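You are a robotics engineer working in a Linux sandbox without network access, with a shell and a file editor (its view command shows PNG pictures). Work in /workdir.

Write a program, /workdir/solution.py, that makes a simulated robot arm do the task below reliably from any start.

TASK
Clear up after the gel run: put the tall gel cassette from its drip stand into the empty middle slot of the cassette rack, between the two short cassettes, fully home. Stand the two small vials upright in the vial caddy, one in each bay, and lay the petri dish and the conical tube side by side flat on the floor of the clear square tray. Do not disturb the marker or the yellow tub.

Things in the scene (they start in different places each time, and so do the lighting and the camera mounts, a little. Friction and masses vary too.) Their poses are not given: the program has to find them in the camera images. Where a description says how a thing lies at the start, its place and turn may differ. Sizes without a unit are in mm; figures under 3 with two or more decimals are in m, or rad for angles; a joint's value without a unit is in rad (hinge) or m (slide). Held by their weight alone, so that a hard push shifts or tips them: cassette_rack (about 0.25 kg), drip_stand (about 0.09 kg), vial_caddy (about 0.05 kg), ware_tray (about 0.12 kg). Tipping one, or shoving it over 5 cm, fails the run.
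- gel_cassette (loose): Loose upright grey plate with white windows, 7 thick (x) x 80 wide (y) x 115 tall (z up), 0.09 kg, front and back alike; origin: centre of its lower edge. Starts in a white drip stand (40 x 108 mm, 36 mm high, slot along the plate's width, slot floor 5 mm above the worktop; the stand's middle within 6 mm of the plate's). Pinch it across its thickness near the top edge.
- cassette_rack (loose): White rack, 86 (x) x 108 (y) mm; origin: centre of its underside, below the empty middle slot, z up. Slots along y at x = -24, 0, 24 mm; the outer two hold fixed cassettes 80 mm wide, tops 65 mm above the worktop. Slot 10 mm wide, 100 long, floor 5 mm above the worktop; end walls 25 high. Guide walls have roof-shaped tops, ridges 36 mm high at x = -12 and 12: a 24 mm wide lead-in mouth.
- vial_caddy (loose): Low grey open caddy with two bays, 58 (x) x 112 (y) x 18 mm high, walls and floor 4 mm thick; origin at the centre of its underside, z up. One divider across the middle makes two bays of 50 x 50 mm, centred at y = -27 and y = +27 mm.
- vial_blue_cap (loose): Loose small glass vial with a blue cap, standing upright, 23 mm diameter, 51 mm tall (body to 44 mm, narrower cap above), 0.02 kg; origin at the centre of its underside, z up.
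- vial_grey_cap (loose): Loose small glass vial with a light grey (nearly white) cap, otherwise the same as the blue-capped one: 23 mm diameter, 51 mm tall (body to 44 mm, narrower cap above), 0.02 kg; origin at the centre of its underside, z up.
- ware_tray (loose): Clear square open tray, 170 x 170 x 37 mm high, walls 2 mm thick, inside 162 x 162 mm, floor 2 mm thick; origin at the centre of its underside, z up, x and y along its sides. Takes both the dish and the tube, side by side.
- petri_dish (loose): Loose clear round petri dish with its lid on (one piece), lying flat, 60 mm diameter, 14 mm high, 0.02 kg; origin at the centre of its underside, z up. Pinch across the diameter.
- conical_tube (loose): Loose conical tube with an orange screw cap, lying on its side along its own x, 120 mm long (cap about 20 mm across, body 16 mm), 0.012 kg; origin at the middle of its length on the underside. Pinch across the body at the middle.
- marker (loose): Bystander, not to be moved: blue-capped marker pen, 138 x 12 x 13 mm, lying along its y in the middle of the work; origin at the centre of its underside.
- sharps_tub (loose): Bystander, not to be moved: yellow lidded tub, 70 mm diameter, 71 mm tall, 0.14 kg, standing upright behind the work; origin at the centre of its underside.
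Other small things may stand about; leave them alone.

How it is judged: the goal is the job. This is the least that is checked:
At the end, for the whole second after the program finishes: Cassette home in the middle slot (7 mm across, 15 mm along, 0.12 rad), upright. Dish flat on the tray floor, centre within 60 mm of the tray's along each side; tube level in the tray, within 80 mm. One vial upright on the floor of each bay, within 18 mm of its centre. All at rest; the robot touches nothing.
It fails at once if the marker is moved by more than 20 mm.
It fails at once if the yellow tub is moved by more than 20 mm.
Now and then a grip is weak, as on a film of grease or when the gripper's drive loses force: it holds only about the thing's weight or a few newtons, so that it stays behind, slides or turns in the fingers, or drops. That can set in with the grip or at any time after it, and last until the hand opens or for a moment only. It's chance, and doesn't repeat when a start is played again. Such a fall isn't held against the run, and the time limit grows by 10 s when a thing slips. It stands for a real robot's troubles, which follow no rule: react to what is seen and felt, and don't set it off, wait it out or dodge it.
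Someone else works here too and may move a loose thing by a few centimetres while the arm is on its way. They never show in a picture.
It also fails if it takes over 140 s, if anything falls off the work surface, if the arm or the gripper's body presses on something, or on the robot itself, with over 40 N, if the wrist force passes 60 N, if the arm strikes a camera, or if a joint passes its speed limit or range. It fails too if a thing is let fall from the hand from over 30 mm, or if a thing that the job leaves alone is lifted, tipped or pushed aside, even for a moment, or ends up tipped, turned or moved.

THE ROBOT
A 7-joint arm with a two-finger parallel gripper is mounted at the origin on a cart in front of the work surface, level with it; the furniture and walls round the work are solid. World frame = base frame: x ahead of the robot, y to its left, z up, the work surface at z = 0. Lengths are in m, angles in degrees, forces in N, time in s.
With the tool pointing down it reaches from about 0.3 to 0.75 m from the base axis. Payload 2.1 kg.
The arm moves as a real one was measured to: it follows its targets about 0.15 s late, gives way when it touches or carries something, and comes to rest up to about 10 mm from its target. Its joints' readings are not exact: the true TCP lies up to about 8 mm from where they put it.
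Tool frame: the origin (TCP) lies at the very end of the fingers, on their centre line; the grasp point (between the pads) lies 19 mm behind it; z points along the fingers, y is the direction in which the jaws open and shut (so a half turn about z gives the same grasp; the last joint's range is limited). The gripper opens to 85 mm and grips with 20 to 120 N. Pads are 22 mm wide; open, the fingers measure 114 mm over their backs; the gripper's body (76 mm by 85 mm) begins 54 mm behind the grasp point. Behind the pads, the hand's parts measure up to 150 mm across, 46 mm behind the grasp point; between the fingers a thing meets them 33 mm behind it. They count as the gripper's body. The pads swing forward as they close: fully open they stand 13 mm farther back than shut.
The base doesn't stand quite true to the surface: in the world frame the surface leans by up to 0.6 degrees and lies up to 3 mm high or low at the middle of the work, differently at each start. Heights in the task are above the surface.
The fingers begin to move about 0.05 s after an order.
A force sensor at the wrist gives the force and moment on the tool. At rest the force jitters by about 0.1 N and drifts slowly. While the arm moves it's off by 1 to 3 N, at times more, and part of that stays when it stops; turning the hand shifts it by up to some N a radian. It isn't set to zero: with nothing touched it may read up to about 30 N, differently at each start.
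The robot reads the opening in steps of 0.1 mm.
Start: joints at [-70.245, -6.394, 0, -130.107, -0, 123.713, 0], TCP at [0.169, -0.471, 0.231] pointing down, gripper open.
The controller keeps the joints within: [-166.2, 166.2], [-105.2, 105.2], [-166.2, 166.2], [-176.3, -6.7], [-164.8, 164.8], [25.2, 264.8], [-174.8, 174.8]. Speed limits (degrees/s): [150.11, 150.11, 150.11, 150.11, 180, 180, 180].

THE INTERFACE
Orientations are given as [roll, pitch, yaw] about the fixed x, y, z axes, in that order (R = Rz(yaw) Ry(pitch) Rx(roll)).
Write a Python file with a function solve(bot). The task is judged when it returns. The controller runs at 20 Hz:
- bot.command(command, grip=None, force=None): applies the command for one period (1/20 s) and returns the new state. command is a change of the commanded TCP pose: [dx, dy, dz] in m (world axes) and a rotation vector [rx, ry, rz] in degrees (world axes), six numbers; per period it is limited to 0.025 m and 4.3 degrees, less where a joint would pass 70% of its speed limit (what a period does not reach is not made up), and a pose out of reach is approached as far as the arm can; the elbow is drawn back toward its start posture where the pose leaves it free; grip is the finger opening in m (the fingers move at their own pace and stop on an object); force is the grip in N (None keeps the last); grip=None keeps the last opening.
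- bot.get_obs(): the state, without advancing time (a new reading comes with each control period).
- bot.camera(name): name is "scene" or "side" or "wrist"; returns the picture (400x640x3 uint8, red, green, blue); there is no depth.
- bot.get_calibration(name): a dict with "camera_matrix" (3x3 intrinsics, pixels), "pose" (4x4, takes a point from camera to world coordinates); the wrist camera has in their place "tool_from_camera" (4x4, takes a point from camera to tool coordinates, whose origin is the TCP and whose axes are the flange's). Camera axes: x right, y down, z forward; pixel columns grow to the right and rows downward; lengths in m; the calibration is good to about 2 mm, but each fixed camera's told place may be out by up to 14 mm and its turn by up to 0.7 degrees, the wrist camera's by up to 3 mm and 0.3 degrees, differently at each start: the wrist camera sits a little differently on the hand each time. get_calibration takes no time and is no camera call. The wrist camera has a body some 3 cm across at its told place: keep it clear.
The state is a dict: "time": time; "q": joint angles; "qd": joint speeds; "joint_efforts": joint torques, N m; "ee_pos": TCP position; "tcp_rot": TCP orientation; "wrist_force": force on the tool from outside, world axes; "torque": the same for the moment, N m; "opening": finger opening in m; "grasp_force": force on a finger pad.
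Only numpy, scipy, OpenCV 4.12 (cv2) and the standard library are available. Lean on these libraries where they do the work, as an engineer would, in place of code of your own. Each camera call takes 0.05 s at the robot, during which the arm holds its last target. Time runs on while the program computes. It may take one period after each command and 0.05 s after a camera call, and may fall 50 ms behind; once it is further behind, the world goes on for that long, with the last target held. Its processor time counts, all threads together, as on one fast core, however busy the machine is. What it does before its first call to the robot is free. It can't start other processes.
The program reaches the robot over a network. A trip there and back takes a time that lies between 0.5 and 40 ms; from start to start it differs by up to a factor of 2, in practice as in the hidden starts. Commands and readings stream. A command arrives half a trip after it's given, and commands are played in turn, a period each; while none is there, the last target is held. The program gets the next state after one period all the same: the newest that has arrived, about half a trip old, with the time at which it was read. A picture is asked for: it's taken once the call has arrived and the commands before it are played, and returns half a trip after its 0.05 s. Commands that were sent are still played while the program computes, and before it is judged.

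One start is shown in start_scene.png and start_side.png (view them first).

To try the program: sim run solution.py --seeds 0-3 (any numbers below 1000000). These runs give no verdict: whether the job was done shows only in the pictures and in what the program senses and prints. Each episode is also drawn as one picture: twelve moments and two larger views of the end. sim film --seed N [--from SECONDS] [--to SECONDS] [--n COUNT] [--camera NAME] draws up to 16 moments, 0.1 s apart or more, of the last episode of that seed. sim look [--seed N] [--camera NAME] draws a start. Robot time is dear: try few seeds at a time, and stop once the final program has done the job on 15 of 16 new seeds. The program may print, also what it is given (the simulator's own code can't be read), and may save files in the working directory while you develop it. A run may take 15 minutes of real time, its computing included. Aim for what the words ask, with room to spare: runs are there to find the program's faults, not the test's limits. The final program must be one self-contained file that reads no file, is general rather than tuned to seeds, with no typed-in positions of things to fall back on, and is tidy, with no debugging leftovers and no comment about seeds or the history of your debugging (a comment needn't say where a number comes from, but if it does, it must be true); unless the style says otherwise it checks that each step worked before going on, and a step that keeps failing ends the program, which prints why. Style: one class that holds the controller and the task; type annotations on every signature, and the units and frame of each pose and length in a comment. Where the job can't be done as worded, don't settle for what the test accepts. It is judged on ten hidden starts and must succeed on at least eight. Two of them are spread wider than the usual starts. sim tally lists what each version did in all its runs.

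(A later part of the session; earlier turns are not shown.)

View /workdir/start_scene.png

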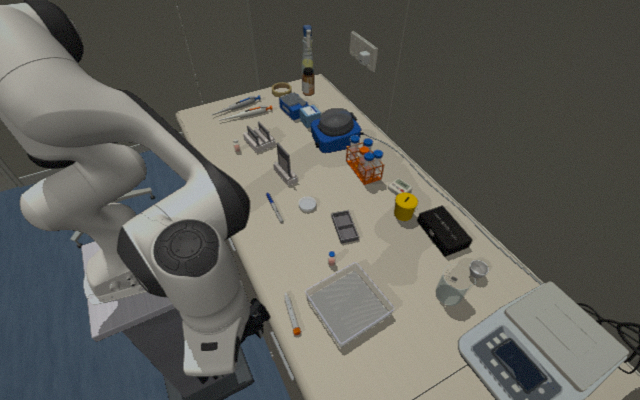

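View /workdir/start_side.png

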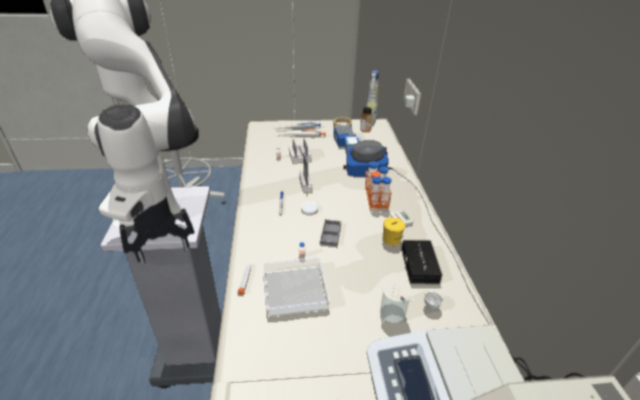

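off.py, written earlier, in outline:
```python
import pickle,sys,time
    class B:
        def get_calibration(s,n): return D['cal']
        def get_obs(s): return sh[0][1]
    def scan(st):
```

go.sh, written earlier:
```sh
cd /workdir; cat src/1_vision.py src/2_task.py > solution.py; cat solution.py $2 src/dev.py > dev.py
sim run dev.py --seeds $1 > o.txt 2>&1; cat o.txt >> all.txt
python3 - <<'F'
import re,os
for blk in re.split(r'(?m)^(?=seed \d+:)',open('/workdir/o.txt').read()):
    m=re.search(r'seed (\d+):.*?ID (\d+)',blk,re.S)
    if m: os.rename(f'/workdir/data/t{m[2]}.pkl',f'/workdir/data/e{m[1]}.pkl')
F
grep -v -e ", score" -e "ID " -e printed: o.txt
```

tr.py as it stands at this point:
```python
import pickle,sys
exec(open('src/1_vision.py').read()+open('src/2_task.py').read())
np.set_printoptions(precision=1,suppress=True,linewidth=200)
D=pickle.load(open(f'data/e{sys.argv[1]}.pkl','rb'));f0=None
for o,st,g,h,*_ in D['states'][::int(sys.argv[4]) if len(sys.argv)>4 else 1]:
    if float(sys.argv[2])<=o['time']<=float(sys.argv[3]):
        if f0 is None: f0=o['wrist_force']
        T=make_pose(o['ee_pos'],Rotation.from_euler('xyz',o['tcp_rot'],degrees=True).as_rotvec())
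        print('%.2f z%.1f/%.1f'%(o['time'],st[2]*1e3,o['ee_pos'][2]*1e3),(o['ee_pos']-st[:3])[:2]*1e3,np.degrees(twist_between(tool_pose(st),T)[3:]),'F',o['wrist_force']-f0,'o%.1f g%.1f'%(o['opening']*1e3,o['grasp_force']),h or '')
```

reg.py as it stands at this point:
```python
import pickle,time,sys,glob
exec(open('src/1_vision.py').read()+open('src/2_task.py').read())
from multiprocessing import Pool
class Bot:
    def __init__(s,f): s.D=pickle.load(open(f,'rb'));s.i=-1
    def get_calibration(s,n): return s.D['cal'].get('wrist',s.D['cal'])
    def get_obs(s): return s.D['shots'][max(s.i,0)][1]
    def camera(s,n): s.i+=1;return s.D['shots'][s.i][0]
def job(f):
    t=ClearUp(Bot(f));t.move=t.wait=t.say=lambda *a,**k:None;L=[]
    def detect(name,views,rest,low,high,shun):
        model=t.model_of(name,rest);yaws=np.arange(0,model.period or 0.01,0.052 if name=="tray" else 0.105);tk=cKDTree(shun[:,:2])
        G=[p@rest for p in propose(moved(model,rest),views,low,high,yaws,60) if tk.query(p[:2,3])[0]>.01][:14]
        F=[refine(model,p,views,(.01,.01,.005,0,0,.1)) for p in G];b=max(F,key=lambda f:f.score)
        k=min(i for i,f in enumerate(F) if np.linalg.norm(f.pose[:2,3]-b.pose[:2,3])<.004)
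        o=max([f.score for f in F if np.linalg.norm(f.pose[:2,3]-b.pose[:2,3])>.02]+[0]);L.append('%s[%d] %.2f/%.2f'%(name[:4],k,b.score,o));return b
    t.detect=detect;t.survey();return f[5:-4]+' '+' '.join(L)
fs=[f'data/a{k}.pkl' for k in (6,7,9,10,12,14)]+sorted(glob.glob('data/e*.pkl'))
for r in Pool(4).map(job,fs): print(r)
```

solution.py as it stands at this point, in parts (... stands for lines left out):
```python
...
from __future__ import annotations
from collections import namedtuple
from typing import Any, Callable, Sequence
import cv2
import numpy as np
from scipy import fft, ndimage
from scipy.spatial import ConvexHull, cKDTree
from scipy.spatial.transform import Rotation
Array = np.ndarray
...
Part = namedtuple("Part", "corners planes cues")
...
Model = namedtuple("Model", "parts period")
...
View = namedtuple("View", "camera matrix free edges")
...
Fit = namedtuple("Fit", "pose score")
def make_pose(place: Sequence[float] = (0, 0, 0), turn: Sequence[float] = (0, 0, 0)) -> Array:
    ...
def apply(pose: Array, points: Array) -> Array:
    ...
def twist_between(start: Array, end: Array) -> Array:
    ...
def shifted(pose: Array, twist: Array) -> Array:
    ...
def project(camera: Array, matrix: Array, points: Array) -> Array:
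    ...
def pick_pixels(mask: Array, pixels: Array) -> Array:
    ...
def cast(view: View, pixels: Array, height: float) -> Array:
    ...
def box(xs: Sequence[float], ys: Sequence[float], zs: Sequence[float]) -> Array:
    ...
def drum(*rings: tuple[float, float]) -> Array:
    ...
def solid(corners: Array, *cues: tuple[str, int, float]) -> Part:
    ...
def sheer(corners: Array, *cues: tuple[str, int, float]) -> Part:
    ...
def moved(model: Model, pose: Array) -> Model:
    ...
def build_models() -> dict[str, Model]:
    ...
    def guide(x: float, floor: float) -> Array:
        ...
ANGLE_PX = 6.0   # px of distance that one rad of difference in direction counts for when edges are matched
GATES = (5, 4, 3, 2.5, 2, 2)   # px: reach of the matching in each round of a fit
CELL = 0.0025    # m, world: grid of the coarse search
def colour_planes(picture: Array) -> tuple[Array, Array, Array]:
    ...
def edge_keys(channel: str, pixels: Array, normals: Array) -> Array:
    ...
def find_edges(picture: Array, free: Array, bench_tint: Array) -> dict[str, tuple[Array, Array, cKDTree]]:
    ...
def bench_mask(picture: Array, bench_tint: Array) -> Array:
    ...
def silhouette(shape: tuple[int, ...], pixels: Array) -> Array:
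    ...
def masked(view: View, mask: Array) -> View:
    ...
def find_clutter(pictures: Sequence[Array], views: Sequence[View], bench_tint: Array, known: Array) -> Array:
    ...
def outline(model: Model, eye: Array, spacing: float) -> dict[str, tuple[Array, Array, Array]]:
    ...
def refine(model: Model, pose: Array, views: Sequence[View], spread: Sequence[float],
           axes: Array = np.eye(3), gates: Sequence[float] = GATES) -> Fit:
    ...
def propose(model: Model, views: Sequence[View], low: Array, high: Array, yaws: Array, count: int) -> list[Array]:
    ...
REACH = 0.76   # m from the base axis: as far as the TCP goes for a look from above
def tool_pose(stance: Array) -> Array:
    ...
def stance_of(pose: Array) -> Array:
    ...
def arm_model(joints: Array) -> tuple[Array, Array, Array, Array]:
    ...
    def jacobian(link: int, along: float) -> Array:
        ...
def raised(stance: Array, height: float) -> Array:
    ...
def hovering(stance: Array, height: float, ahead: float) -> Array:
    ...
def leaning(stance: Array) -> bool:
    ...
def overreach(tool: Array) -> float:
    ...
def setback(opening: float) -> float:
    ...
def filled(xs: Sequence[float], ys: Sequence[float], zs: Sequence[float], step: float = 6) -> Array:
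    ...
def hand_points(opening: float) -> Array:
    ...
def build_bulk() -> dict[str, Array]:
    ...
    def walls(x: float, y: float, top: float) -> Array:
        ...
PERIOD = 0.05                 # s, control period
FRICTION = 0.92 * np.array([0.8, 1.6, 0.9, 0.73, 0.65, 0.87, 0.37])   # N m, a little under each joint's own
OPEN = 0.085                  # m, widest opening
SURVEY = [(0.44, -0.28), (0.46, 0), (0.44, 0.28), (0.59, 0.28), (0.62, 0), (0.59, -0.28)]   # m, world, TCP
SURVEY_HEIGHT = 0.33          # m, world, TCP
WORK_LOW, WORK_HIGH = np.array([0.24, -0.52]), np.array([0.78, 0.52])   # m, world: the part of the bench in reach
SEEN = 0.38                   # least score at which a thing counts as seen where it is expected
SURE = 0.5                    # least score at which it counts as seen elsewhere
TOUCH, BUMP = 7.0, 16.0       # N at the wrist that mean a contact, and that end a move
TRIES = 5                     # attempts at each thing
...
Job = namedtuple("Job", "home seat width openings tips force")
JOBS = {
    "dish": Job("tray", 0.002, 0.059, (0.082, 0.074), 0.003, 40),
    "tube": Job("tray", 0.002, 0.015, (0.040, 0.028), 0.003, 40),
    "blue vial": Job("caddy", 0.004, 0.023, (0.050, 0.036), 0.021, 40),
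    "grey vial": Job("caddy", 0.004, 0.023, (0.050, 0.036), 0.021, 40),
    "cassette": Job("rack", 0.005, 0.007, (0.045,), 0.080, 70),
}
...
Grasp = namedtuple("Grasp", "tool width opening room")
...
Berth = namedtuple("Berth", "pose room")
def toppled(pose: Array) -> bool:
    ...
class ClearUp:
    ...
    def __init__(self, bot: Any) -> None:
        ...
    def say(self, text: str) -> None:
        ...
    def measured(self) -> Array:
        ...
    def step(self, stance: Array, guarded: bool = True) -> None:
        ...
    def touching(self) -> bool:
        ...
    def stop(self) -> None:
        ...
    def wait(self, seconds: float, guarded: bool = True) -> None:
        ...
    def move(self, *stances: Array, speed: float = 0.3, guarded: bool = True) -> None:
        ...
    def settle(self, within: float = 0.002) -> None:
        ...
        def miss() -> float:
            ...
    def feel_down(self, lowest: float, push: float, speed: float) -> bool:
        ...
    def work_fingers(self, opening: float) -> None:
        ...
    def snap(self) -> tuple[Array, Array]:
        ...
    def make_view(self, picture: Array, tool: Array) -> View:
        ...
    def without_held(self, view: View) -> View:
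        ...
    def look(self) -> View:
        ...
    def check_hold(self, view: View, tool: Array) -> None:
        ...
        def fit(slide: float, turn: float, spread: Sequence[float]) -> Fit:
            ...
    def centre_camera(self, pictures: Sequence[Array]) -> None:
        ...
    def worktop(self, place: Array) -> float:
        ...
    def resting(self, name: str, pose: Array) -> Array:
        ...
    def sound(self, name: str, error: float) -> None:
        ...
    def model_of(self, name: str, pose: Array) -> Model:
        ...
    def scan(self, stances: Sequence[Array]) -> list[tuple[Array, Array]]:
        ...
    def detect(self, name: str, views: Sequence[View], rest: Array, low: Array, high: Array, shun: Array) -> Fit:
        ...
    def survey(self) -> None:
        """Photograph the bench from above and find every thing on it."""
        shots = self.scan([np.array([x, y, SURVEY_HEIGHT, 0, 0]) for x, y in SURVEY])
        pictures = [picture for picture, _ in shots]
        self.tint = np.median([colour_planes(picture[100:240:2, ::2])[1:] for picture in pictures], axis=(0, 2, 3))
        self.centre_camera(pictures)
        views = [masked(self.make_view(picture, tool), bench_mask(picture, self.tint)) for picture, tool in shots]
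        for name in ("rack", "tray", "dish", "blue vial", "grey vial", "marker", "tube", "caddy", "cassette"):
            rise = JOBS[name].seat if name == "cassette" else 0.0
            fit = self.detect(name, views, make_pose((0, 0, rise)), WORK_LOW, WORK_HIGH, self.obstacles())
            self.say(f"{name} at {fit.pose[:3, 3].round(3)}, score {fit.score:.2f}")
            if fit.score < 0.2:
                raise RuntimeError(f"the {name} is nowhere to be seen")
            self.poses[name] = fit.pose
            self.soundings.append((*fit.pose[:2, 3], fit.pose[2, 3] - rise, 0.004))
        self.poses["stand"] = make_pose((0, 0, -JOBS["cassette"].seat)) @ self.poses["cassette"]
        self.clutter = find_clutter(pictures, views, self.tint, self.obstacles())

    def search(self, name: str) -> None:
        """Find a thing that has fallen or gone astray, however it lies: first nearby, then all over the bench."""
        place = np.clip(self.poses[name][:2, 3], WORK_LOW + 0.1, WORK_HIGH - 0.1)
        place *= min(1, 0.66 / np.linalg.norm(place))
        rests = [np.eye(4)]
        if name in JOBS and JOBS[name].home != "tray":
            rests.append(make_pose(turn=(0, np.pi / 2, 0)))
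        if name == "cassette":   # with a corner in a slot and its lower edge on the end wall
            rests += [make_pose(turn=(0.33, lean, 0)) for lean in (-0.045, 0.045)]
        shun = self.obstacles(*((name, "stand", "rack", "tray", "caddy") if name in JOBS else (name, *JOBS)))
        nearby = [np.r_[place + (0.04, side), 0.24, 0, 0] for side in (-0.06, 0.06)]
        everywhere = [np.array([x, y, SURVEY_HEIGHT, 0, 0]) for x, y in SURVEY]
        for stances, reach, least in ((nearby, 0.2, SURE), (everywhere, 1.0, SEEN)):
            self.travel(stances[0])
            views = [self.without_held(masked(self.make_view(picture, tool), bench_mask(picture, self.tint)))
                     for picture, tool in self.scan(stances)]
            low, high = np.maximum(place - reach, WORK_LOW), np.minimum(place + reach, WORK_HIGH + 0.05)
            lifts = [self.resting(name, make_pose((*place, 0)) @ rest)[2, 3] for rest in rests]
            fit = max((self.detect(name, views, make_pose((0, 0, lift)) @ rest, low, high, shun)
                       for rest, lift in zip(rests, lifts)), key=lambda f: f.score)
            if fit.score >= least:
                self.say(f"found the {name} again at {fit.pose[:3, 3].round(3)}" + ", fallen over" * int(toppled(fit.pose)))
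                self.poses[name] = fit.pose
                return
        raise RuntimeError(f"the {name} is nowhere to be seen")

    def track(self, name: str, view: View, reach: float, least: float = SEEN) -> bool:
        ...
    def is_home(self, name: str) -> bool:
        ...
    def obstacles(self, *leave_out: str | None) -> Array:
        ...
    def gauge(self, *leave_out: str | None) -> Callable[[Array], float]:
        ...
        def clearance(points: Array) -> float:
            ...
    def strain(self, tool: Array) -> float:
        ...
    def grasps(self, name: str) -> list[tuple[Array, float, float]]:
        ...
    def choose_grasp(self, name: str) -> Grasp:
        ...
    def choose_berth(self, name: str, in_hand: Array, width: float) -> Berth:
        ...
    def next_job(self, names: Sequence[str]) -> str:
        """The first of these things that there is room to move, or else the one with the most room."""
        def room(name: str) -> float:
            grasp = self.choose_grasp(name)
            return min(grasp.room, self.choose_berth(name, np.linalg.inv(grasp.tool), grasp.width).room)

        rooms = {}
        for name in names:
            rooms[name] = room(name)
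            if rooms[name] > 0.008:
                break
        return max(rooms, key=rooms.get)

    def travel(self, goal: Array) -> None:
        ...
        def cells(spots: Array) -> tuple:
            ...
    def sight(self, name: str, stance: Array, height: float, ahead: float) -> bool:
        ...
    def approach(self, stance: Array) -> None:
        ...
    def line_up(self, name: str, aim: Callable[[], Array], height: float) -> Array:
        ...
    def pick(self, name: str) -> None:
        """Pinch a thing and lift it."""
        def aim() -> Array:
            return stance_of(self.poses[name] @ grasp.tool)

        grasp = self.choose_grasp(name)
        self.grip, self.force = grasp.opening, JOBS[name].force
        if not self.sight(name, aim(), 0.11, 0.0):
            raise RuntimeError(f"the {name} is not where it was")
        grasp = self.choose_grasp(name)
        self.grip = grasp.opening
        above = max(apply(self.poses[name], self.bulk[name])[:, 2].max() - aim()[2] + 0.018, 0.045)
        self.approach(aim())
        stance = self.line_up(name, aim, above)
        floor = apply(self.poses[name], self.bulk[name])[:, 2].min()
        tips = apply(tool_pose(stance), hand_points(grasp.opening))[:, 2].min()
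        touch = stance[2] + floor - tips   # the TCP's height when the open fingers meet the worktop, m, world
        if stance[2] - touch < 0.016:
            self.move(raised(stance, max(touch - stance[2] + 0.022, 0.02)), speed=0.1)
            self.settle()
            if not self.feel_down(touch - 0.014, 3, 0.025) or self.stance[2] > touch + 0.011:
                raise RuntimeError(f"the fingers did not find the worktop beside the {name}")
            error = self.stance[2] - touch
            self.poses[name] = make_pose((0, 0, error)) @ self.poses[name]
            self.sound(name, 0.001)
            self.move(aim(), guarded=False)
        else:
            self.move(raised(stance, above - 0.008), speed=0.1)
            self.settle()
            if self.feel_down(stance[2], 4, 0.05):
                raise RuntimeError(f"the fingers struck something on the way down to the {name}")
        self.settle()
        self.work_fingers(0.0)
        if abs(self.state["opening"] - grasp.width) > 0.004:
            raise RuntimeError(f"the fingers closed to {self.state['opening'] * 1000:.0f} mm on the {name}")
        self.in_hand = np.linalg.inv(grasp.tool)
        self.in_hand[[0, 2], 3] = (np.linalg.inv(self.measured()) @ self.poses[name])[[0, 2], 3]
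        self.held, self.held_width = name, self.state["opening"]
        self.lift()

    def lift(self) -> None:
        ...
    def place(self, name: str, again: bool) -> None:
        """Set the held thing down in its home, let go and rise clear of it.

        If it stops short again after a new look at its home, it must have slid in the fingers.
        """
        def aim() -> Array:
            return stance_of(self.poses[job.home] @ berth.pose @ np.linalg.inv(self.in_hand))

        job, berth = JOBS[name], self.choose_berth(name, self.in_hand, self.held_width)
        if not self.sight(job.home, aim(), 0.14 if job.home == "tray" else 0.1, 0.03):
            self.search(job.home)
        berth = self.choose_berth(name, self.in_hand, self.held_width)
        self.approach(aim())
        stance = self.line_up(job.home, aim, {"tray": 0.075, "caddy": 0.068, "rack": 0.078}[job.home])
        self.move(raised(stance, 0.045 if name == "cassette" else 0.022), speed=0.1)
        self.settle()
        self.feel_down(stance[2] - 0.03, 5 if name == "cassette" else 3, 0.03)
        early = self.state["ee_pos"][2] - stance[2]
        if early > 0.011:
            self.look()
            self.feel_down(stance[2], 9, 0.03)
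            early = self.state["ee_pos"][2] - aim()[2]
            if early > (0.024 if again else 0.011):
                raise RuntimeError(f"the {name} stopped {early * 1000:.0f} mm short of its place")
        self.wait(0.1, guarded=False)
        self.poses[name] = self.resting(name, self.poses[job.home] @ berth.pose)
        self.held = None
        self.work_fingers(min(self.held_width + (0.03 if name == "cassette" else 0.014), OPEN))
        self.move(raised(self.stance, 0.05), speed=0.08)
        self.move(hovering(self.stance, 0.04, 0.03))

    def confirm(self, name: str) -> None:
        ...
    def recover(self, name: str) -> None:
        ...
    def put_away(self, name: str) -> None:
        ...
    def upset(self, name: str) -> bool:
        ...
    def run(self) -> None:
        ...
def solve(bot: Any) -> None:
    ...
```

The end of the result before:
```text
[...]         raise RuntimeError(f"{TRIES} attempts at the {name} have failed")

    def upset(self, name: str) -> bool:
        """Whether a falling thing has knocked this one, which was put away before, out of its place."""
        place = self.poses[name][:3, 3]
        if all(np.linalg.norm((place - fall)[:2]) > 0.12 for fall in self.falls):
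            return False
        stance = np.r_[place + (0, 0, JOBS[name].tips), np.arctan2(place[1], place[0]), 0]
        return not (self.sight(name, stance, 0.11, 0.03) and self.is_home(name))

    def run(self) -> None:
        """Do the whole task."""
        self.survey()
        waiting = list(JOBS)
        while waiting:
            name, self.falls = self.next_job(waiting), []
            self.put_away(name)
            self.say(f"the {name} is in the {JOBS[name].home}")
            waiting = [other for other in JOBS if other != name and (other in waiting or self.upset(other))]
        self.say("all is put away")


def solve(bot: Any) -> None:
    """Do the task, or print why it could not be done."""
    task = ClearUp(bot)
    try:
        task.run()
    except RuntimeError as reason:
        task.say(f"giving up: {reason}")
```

```bash
cd /workdir; python3 - <<'F'
p='src/2_task.py'; s=open(p).read()
def rep(a,b,n=1):
    global s
    assert s.count(a)==n,(a,s.count(a))
    s=s.replace(a,b)
rep('''                self.say(f"found the {name} again at {fit.pose[:3, 3].round(3)}" + ", fallen over" * int(toppled(fit.pose)))
''','''                self.say(f"found the {'fallen ' if toppled(fit.pose) else ''}{name} at {fit.pose[:2, 3].round(3)} m")
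''')
rep('''            self.say(f"{name} at {fit.pose[:3, 3].round(3)}, score {fit.score:.2f}")
            if fit.score < 0.2:
                raise RuntimeError(f"the {name} is nowhere to be seen")
''','''            if fit.score < 0.2:
                raise RuntimeError(f"the {name} is nowhere to be seen")
            self.say(f"found the {name} at {fit.pose[:2, 3].round(3)} m")
''')
rep('''        def aim() -> Array:
            return stance_of(self.poses[name] @''','''        def aim() -> Array:
            """The stance (world) in which the fingers close."""
            return stance_of(self.poses[name] @''')
rep('''        def aim() -> Array:
            return stance_of(self.poses[job.home] @''','''        def aim() -> Array:
            """The stance (world) in which the thing is home."""
            return stance_of(self.poses[job.home] @''')
rep('''        def room(name: str) -> float:
''','''        def room(name: str) -> float:
            """The least clearance (m) in picking a thing up and setting it down."""
''')
open(p,'w').write(s)
F
cat src/1_vision.py src/2_task.py > solution.py; awk 'length>120' solution.py
cat > fin.sh <<'F'
cd /workdir; sim run solution.py --seeds $1 > o.txt 2>&1; cat o.txt >> final.txt; grep -v -e printed: -e "^ *1[0-3]\.[0-9] s  found the" o.txt
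F
bash fin.sh 100-103
```

```text
seed 100: ran (75.67 s, 4.38 s of it while the program computed)
  peaks (forces smoothed over 0.04 s; joint_speed as a share of its limit): {'wrist_N': 14.39, 'joint_speed': 0.51}
       8.6 s  found the rack at [0.649 0.093] m
       8.6 s  found the tray at [0.547 0.266] m
       8.6 s  found the dish at [0.415 0.122] m
       8.6 s  found the blue vial at [ 0.511 -0.097] m
       8.6 s  found the grey vial at [ 0.368 -0.236] m
       8.6 s  found the marker at [ 0.428 -0.018] m
       8.6 s  found the tube at [0.373 0.25 ] m
       8.6 s  found the caddy at [ 0.588 -0.25 ] m
       8.6 s  found the cassette at [ 0.596 -0.069] m
      24.4 s  the dish is in the tray
      37.1 s  the tube is in the tray
      49.1 s  the blue vial is in the caddy
      60.8 s  the grey vial is in the caddy
      74.4 s  the cassette is in the rack
      74.4 s  all is put away
seed 101: ran (81.71 s, 4.06 s of it while the program computed)
  peaks (forces smoothed over 0.04 s; joint_speed as a share of its limit): {'wrist_N': 14.47, 'joint_speed': 0.43}
       8.7 s  found the rack at [0.627 0.319] m
       8.7 s  found the tray at [ 0.526 -0.388] m
       8.7 s  found the dish at [0.432 0.189] m
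       8.7 s  found the blue vial at [ 0.399 -0.242] m
       8.7 s  found the grey vial at [ 0.433 -0.148] m
       8.7 s  found the marker at [ 0.362 -0.002] m
       8.7 s  found the tube at [0.358 0.338] m
       8.7 s  found the caddy at [0.536 0.075] m
       8.7 s  found the cassette at [ 0.494 -0.218] m
      25.9 s  the dish is in the tray
      42.6 s  the tube is in the tray
      54.8 s  the blue vial is in the caddy
      66.5 s  the grey vial is in the caddy
      80.4 s  the cassette is in the rack
      80.4 s  all is put away
seed 102: ran (81.48 s, 4.15 s of it while the program computed)
  peaks (forces smoothed over 0.04 s; joint_speed as a share of its limit): {'wrist_N': 14.06, 'joint_speed': 0.49}; upsets: ['cassette_rack was moved 26 mm at 24.3 s']
       8.6 s  found the rack at [0.596 0.292] m
       8.6 s  found the tray at [ 0.604 -0.033] m
       8.6 s  found the dish at [ 0.443 -0.169] m
       8.6 s  found the blue vial at [ 0.388 -0.28 ] m
       8.6 s  found the grey vial at [0.435 0.164] m
       8.6 s  found the marker at [ 0.416 -0.034] m
       8.6 s  found the tube at [0.417 0.243] m
       8.6 s  found the caddy at [0.526 0.141] m
       8.6 s  found the cassette at [ 0.535 -0.287] m
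      23.6 s  the dish is in the tray
      36.3 s  the tube is in the tray
      48.5 s  the blue vial is in the caddy
      59.9 s  the grey vial is in the caddy
      66.0 s  the grip on the cassette is weak
      80.2 s  the cassette is in the rack
      80.2 s  all is put away
seed 103: ran (124.46 s, 5.6 s of it while the program computed)
  peaks (forces smoothed over 0.04 s; joint_speed as a share of its limit): {'wrist_N': 14.23, 'joint_speed': 0.5}; upsets: ['cassette_rack was moved 18 mm at 12.4 s']
       8.6 s  found the rack at [0.53  0.161] m
       8.6 s  found the tray at [ 0.618 -0.136] m
       8.6 s  found the dish at [ 0.472 -0.007] m
       8.6 s  found the blue vial at [ 0.473 -0.08 ] m
       8.6 s  found the grey vial at [0.412 0.403] m
       8.6 s  found the marker at [0.385 0.043] m
       8.6 s  found the tube at [ 0.382 -0.326] m
       8.6 s  found the caddy at [ 0.501 -0.433] m
       8.6 s  found the cassette at [0.562 0.329] m
      23.9 s  the dish is in the tray
      36.4 s  the tube is in the tray
      48.0 s  the blue vial is in the caddy
      63.4 s  the grey vial is in the caddy
      77.5 s  the cassette is not seen in its place
      83.5 s  the grip on the cassette is weak
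      96.4 s  the cassette is not seen in its place
     109.1 s  the cassette is not seen in its place
     123.2 s  the cassette is not seen in its place
     123.2 s  giving up: 5 attempts at the cassette have failed
seed 100 drawn, picture: /workdir/pics/film_41_100.png
seed 101 drawn, picture: /workdir/pics/film_41_101.png
seed 102 drawn, picture: /workdir/pics/film_41_102.png
seed 103 drawn, picture: /workdir/pics/film_41_103.png
4 run
```

View /workdir/pics/film_41_103.png

```bash
cd /workdir; sim film --seed 103 --from 70 --to 79 --n 12 --camera wrist
```

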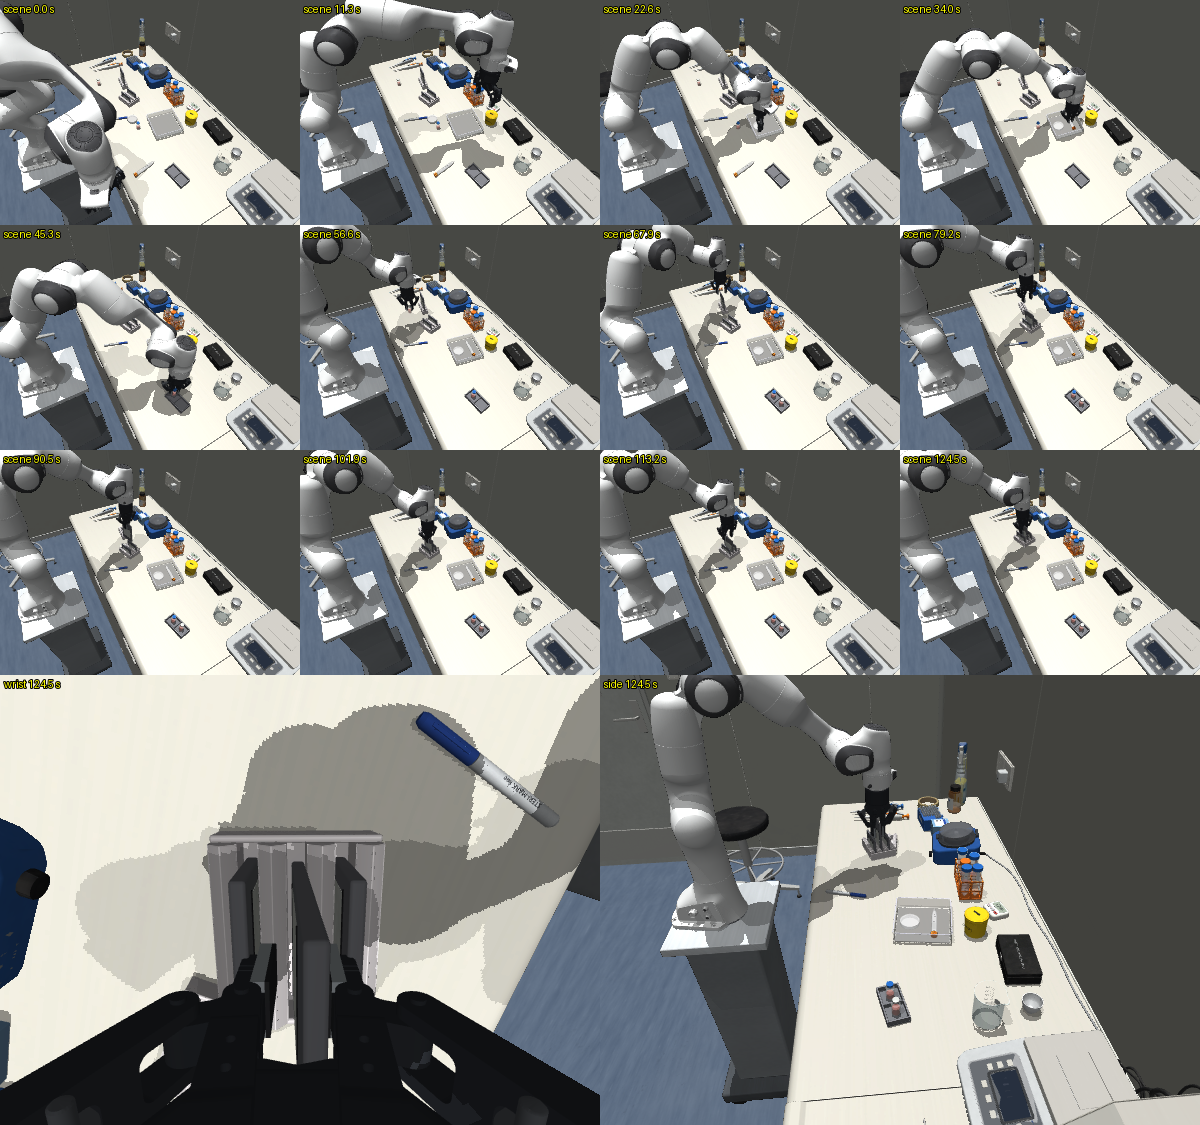

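```text
picture: /workdir/pics/part_1_103.png
```

View /workdir/pics/part_1_103.png

```bash
cd /workdir; cat show.py; cat > src/one.py <<'F'

def run(self):
    self.survey(); self.put_away("cassette")
ClearUp.run = run
TRIES = 2
F
bash go.sh 103 src/one.py | tail -8; python3 show.py 103 13 60
```

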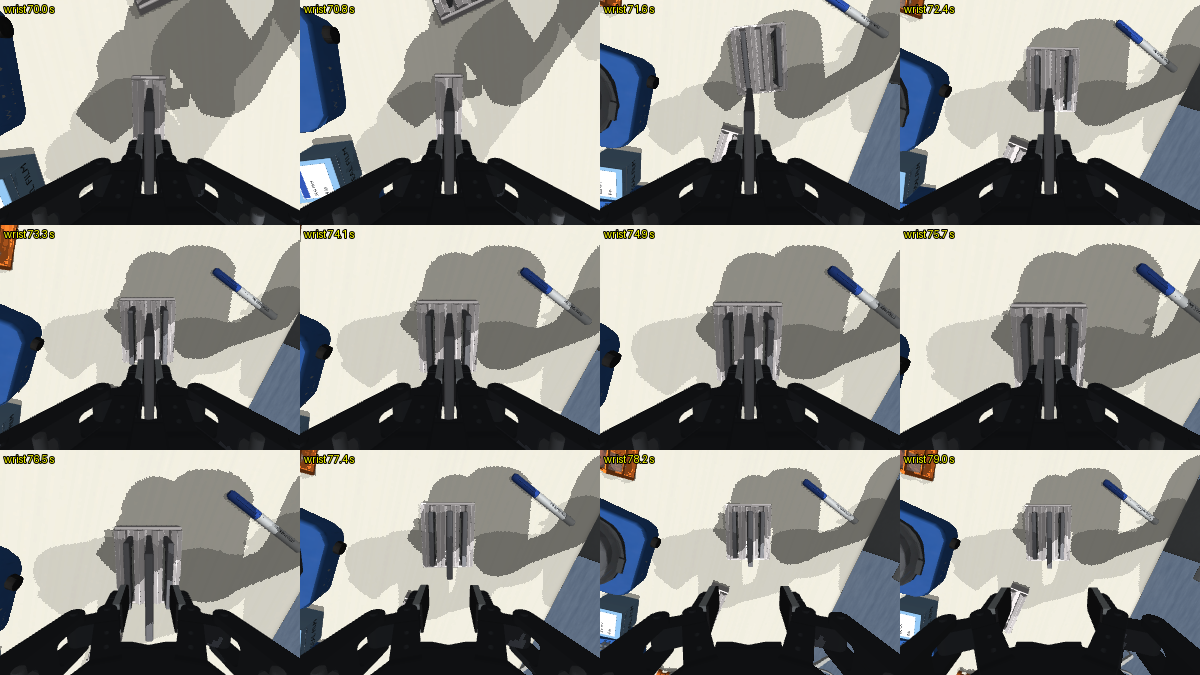

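```text
import pickle,sys
exec(open('src/1_vision.py').read()+open('src/2_task.py').read())
from off import draw
M=build_models();D=pickle.load(open(f'data/e{sys.argv[1]}.pkl','rb'));I={}
t0,t1=map(float,sys.argv[2:4]) if len(sys.argv)>2 else (10,999)
for k,(im,o) in enumerate(D['shots']):
    if t0<=o['time']<=t1: I[k]=im.copy();cv2.putText(I[k],'%.1f'%o['time'],(560,390),0,.7,(255,255,0),2)
for k,n,b,a,r,cam,free in D['tracks']:
    if k not in I: continue
    t=D['shots'][k][1]['time'];v=View(cam,D['cal']['camera_matrix'],None,None);draw(I[k],v,M[n],a,1)
    f=np.unpackbits(free).reshape(400,640);cv2.drawContours(I[k],cv2.findContours(f,cv2.RETR_LIST,1)[0],-1,(255,0,0))
    print('%.1f %s %.2f'%(t,n,r),((a-b)[:3,3]*1e3).round(1),np.degrees(twist_between(b,a)[3:]).round(1))
I=[i[:,60:580] if 0 else i for i in I.values()];I+=[I[0]*0]*(-len(I)%4)
cv2.imwrite('m.png',np.vstack([np.hstack(I[i:i+4]) for i in range(0,len(I),4)])[...,::-1])
       8.6 s  found the blue vial at [ 0.473 -0.08 ] m
       8.6 s  found the grey vial at [0.412 0.403] m
       8.6 s  found the marker at [0.385 0.043] m
       8.6 s  found the tube at [ 0.382 -0.326] m
       8.6 s  found the caddy at [ 0.501 -0.433] m
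       8.6 s  found the cassette at [0.562 0.329] m
seed 103 drawn, picture: /workdir/pics/film_42_103.png
1 run
0.46 [0. 0. 1.] [ 0.003 -0.021  0.005]
0.48 [-0.993  0.1    0.069] [-0.009  0.056  0.001]
0.63 [0.039 0.297 0.954] [ 0.    -0.029  0.018]
0.58 [-0.043  0.332  0.942] [ 0.009 -0.035  0.012]
  49.6 s  found the cassette at [ 0.563 -0.076] m
1.9372546672821045 False
0.59 (-0.35, np.float64(-0.03)) [ 0.999  0.007  0.045  0.    -0.022  0.941  0.338 -0.031 -0.04  -0.339
  0.94   0.018]
0.56 (-0.25, np.float64(-0.03)) [ 0.999  0.005  0.044  0.001 -0.017  0.963  0.27  -0.028 -0.041 -0.27
  0.962  0.017]
0.56 (-0.25, np.float64(-0.019999999999999997)) [ 0.999  0.012  0.047  0.    -0.023  0.971  0.239 -0.019 -0.043 -0.24
  0.97   0.016]
0.54 (-0.45, np.float64(-0.03)) [ 0.999 -0.002  0.05   0.    -0.02   0.904  0.428 -0.032 -0.046 -0.429
  0.902  0.021]
0.43 [0. 0. 1.] [-0.094  0.189  0.004]
0.77 [-0.999  0.009  0.033] [-0.076  0.289  0.001]
0.4 [0.032 0.309 0.951] [-0.042  0.104  0.017]
0.43 [-0.056  0.299  0.952] [-0.026  0.099  0.013]
  51.8 s  found the fallen cassette at [0.536 0.13 ] m
2.147962808609009 False
0.58 [0. 0. 1.] [-0.022 -0.007  0.01 ]
0.8 [-0.988  0.074  0.139] [ 0.014 -0.176  0.006]
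0.49 [0.043 0.363 0.931] [0.03  0.007 0.017]
0.53 [-0.023  0.313  0.949] [0.016 0.003 0.019]
  56.8 s  found the fallen cassette at [0.515 0.259] m
2.1701040267944336 False
Traceback (most recent call last):
  File "/workdir/show.py", line 3, in <module>
    from off import draw
ImportError: cannot import name 'draw' from 'off' (/workdir/off.py)
```

```bash
cd /workdir; python3 - <<'F'
s=open('show.py').read()
s=s.replace("from off import draw\n",'''def draw(im,v,m,pose,k):
    for ch,(pts,n,w) in outline(m,apply(np.linalg.inv(pose),v.camera[:3,3]),0.004).items():
        for q in project(v.camera,v.matrix,apply(pose,pts)): cv2.circle(im,tuple(q.round().astype(int).tolist()),0,(255,0,0),-1)
''')
open('show.py','w').write(s)
F
python3 show.py 103 10 60; cat > cf.py <<'F'
import pickle,glob
exec(open('solution.py').read())
np.set_printoptions(precision=2,suppress=True)
ims=[]
for f in sorted(glob.glob('data/e*.pkl')):
    D=pickle.load(open(f,'rb'))
    tr=[t for t in D['tracks'] if t[1]=='cassette']
    if not tr or 'e20' in f or 'e21' in f or tr[-1][0]!=len(D['shots'])-1: continue
    k,n,b,a,r,cam,free=tr[-1]; im,o=D['shots'][k]
    class B:
        def get_calibration(s,n): return D['cal']
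        def get_obs(s): return o
    T=ClearUp(B()); T.mount=D.get('mount',T.mount); T.tint=D['tint']
    v=T.make_view(im,T.measured()); m=T.models['cassette']
    sc=[]
    for P in m.parts[:2]:
        for c in P.cues: sc.append(refine(Model([P._replace(cues=(c,))],0),a,[v],[1e-5]*6).score)
    print(f,round(r,2),np.array(sc),(np.linalg.inv(D['poses']['rack'])@a)[:3,3]*1e3)
    ims.append(cv2.resize(im[60:300,240:400,::-1],None,fx=1.5,fy=1.5))
ims+=[ims[0]*0]*(-len(ims)%6)
cv2.imwrite('m.png',np.vstack([np.hstack(ims[i:i+6]) for i in range(0,len(ims),6)]))
F
python3 cf.py
```

View /workdir/m.png

```text
13.7 cassette 0.71 [-4.4  6.7 -1.6] [0. 0. 0.]
14.6 cassette 0.74 [-0.5  0.8  1.5] [0.  0.  0.6]
19.7 rack 0.79 [ -4.2 -13.5   1.6] [ 0.   0.  -0.6]
20.6 rack 0.76 [ 0.4 -0.5 -0.1] [0.  0.  0.1]
25.1 rack 0.76 [-0.6  0.6 -0.9] [ 0.   0.  -0.2]
25.1 cassette 0.46 [-0.5 -1.3  0.3] [ 0.   0.  -0.1]
data/e103.pkl 0.46 [0.31 0.2  0.67] [-0.89 -1.14  3.75]
data/e11.pkl 0.8 [0.79 0.83 0.8 ] [-0.49 -0.01  4.95]
data/e15.pkl 0.7 [0.59 0.57 0.9 ] [-0.71 -1.9  -1.07]
data/e16.pkl 0.79 [0.75 0.84 0.74] [-0.44  0.98  2.9 ]
data/e17.pkl 0.72 [0.59 0.69 0.78] [-0.05 -1.28  1.22]
data/e19.pkl 0.6 [0.56 0.47 0.66] [-0.01  1.06  4.07]
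data/e22.pkl 0.48 [0.32 0.15 0.7 ] [-0.98  0.96  5.54]
data/e5.pkl 0.78 [0.76 0.71 0.85] [-0.5   1.43  4.97]
data/e6.pkl 0.81 [0.74 0.86 0.83] [ 0.16 -1.47  2.23]
data/e8.pkl 0.81 [0.81 0.81 0.83] [-0.16  0.61  4.22]
```

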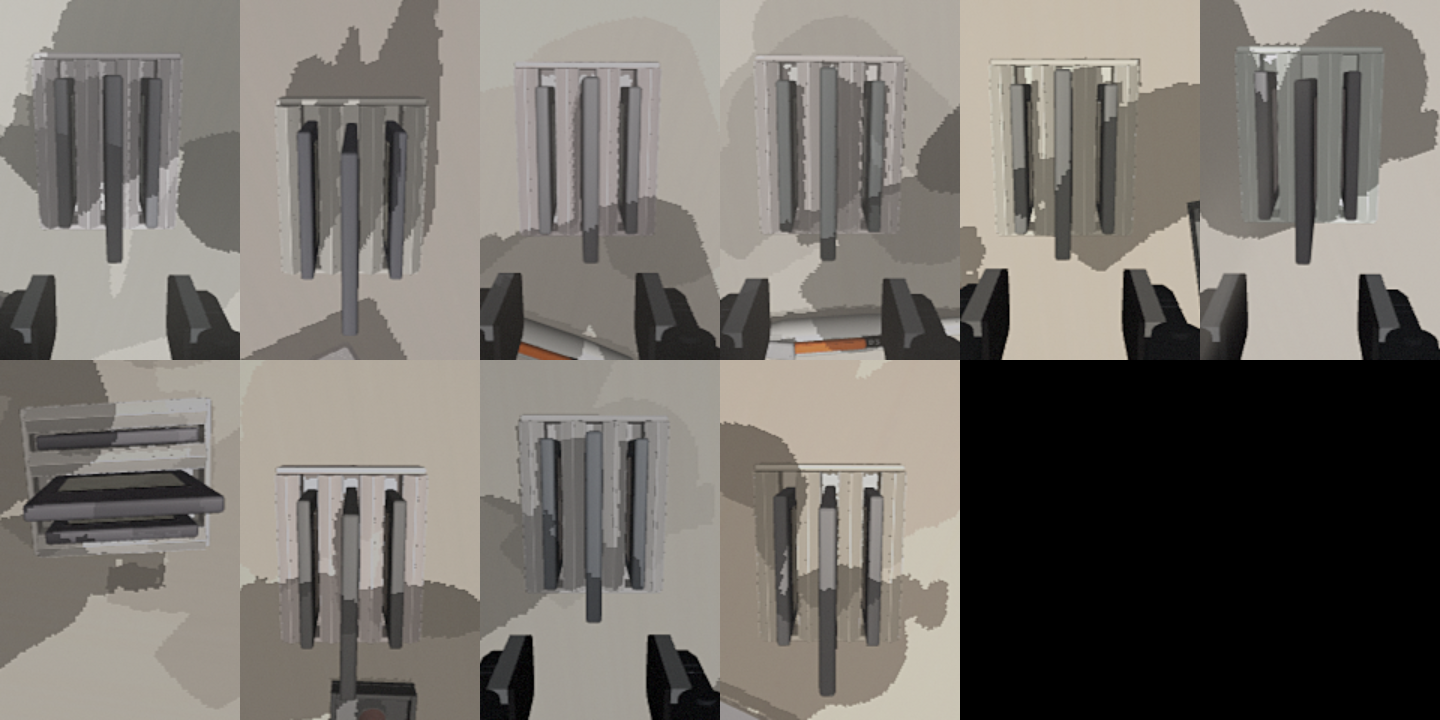

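```bash
cd /workdir; cat > src/one.py <<'F'

def run(self):
    self.survey()
    def bad(n): raise RuntimeError('TEST not seen')
    c = self.confirm
    def conf(n): 
        try: c(n)
        except RuntimeError as e: self.say(str(e))
        self.say(str(self.stance) + str(self.poses[n].round(3))); bad(n)
    self.confirm = conf
    self.put_away("cassette")
ClearUp.run = run
TRIES = 3
F
bash go.sh 103 src/one.py | tail -22; python3 show.py 103 24 70
```

```text
       8.6 s  found the caddy at [ 0.501 -0.433] m
       8.6 s  found the cassette at [0.562 0.329] m
      25.4 s  [0.51803403 0.17575534 0.16928624 1.84705312 0.        ][[-0.959  0.283  0.     0.525]
     [-0.283 -0.959  0.     0.146]
     [ 0.     0.     1.     0.002]
     [ 0.     0.     0.     1.   ]]
      25.4 s  TEST not seen
      38.0 s  the cassette is not seen in its place
      38.0 s  [0.51393552 0.17665068 0.17659391 1.87220098 0.        ][[-0.955  0.295  0.     0.523]
     [-0.295 -0.955  0.     0.147]
     [ 0.     0.     1.     0.002]
     [ 0.     0.     0.     1.   ]]
      38.0 s  TEST not seen
      50.5 s  the cassette is not seen in its place
      50.5 s  [0.50974693 0.17536122 0.17440871 1.88807056 0.        ][[-0.95   0.311  0.     0.52 ]
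     [-0.311 -0.95   0.     0.145]
     [ 0.     0.     1.     0.004]
     [ 0.     0.     0.     1.   ]]
      50.5 s  TEST not seen
      50.5 s  giving up: 3 attempts at the cassette have failed
seed 103 drawn, picture: /workdir/pics/film_43_103.png
1 run
25.4 rack 0.75 [-0.6  0.8 -1.1] [ 0.   0.  -0.3]
25.4 cassette 0.77 [-0.8 -2.   0. ] [0.  0.  0.9]
26.6 cassette 0.79 [-1.  -1.   0.8] [ 0.   0.  -1.3]
27.4 cassette 0.84 [1.4 1.5 0.3] [0.  0.  0.6]
27.4 rack 0.79 [ 0.9 -1.1  3. ] [0.  0.  0.2]
28.3 cassette 0.71 [-1.3  0.1  0.2] [0.  0.  0.6]
32.5 rack 0.75 [-3.5 -0.1 -1.4] [0.  0.  1.3]
33.3 rack 0.76 [ 0.5 -0.3  0.1] [0.  0.  0.3]
38.0 rack 0.72 [-0.5  0.3 -0.9] [ 0.   0.  -0.1]
38.0 cassette 0.32 [0. 0. 0.] [0. 0. 0.]
39.2 cassette 0.79 [-3.5 -0.6  1. ] [ 0.   0.  -0.6]
40.0 cassette 0.81 [ 3.9  2.1 -0.2] [0.  0.  0.7]
40.0 rack 0.77 [ 0.8 -1.3  1.6] [0.  0.  0.1]
41.0 cassette 0.68 [-3.7  1.7 -0.3] [0.  0.  0.9]
45.1 rack 0.77 [-4.1  0.3 -0.7] [0.  0.  0.8]
46.0 rack 0.77 [ 0.5 -0.4 -0. ] [0.  0.  0.1]
50.5 rack 0.72 [-0.3 -0.5  0.6] [ 0.   0.  -0.1]
50.5 cassette 0.38 [0. 0. 0.] [0. 0. 0.]
```

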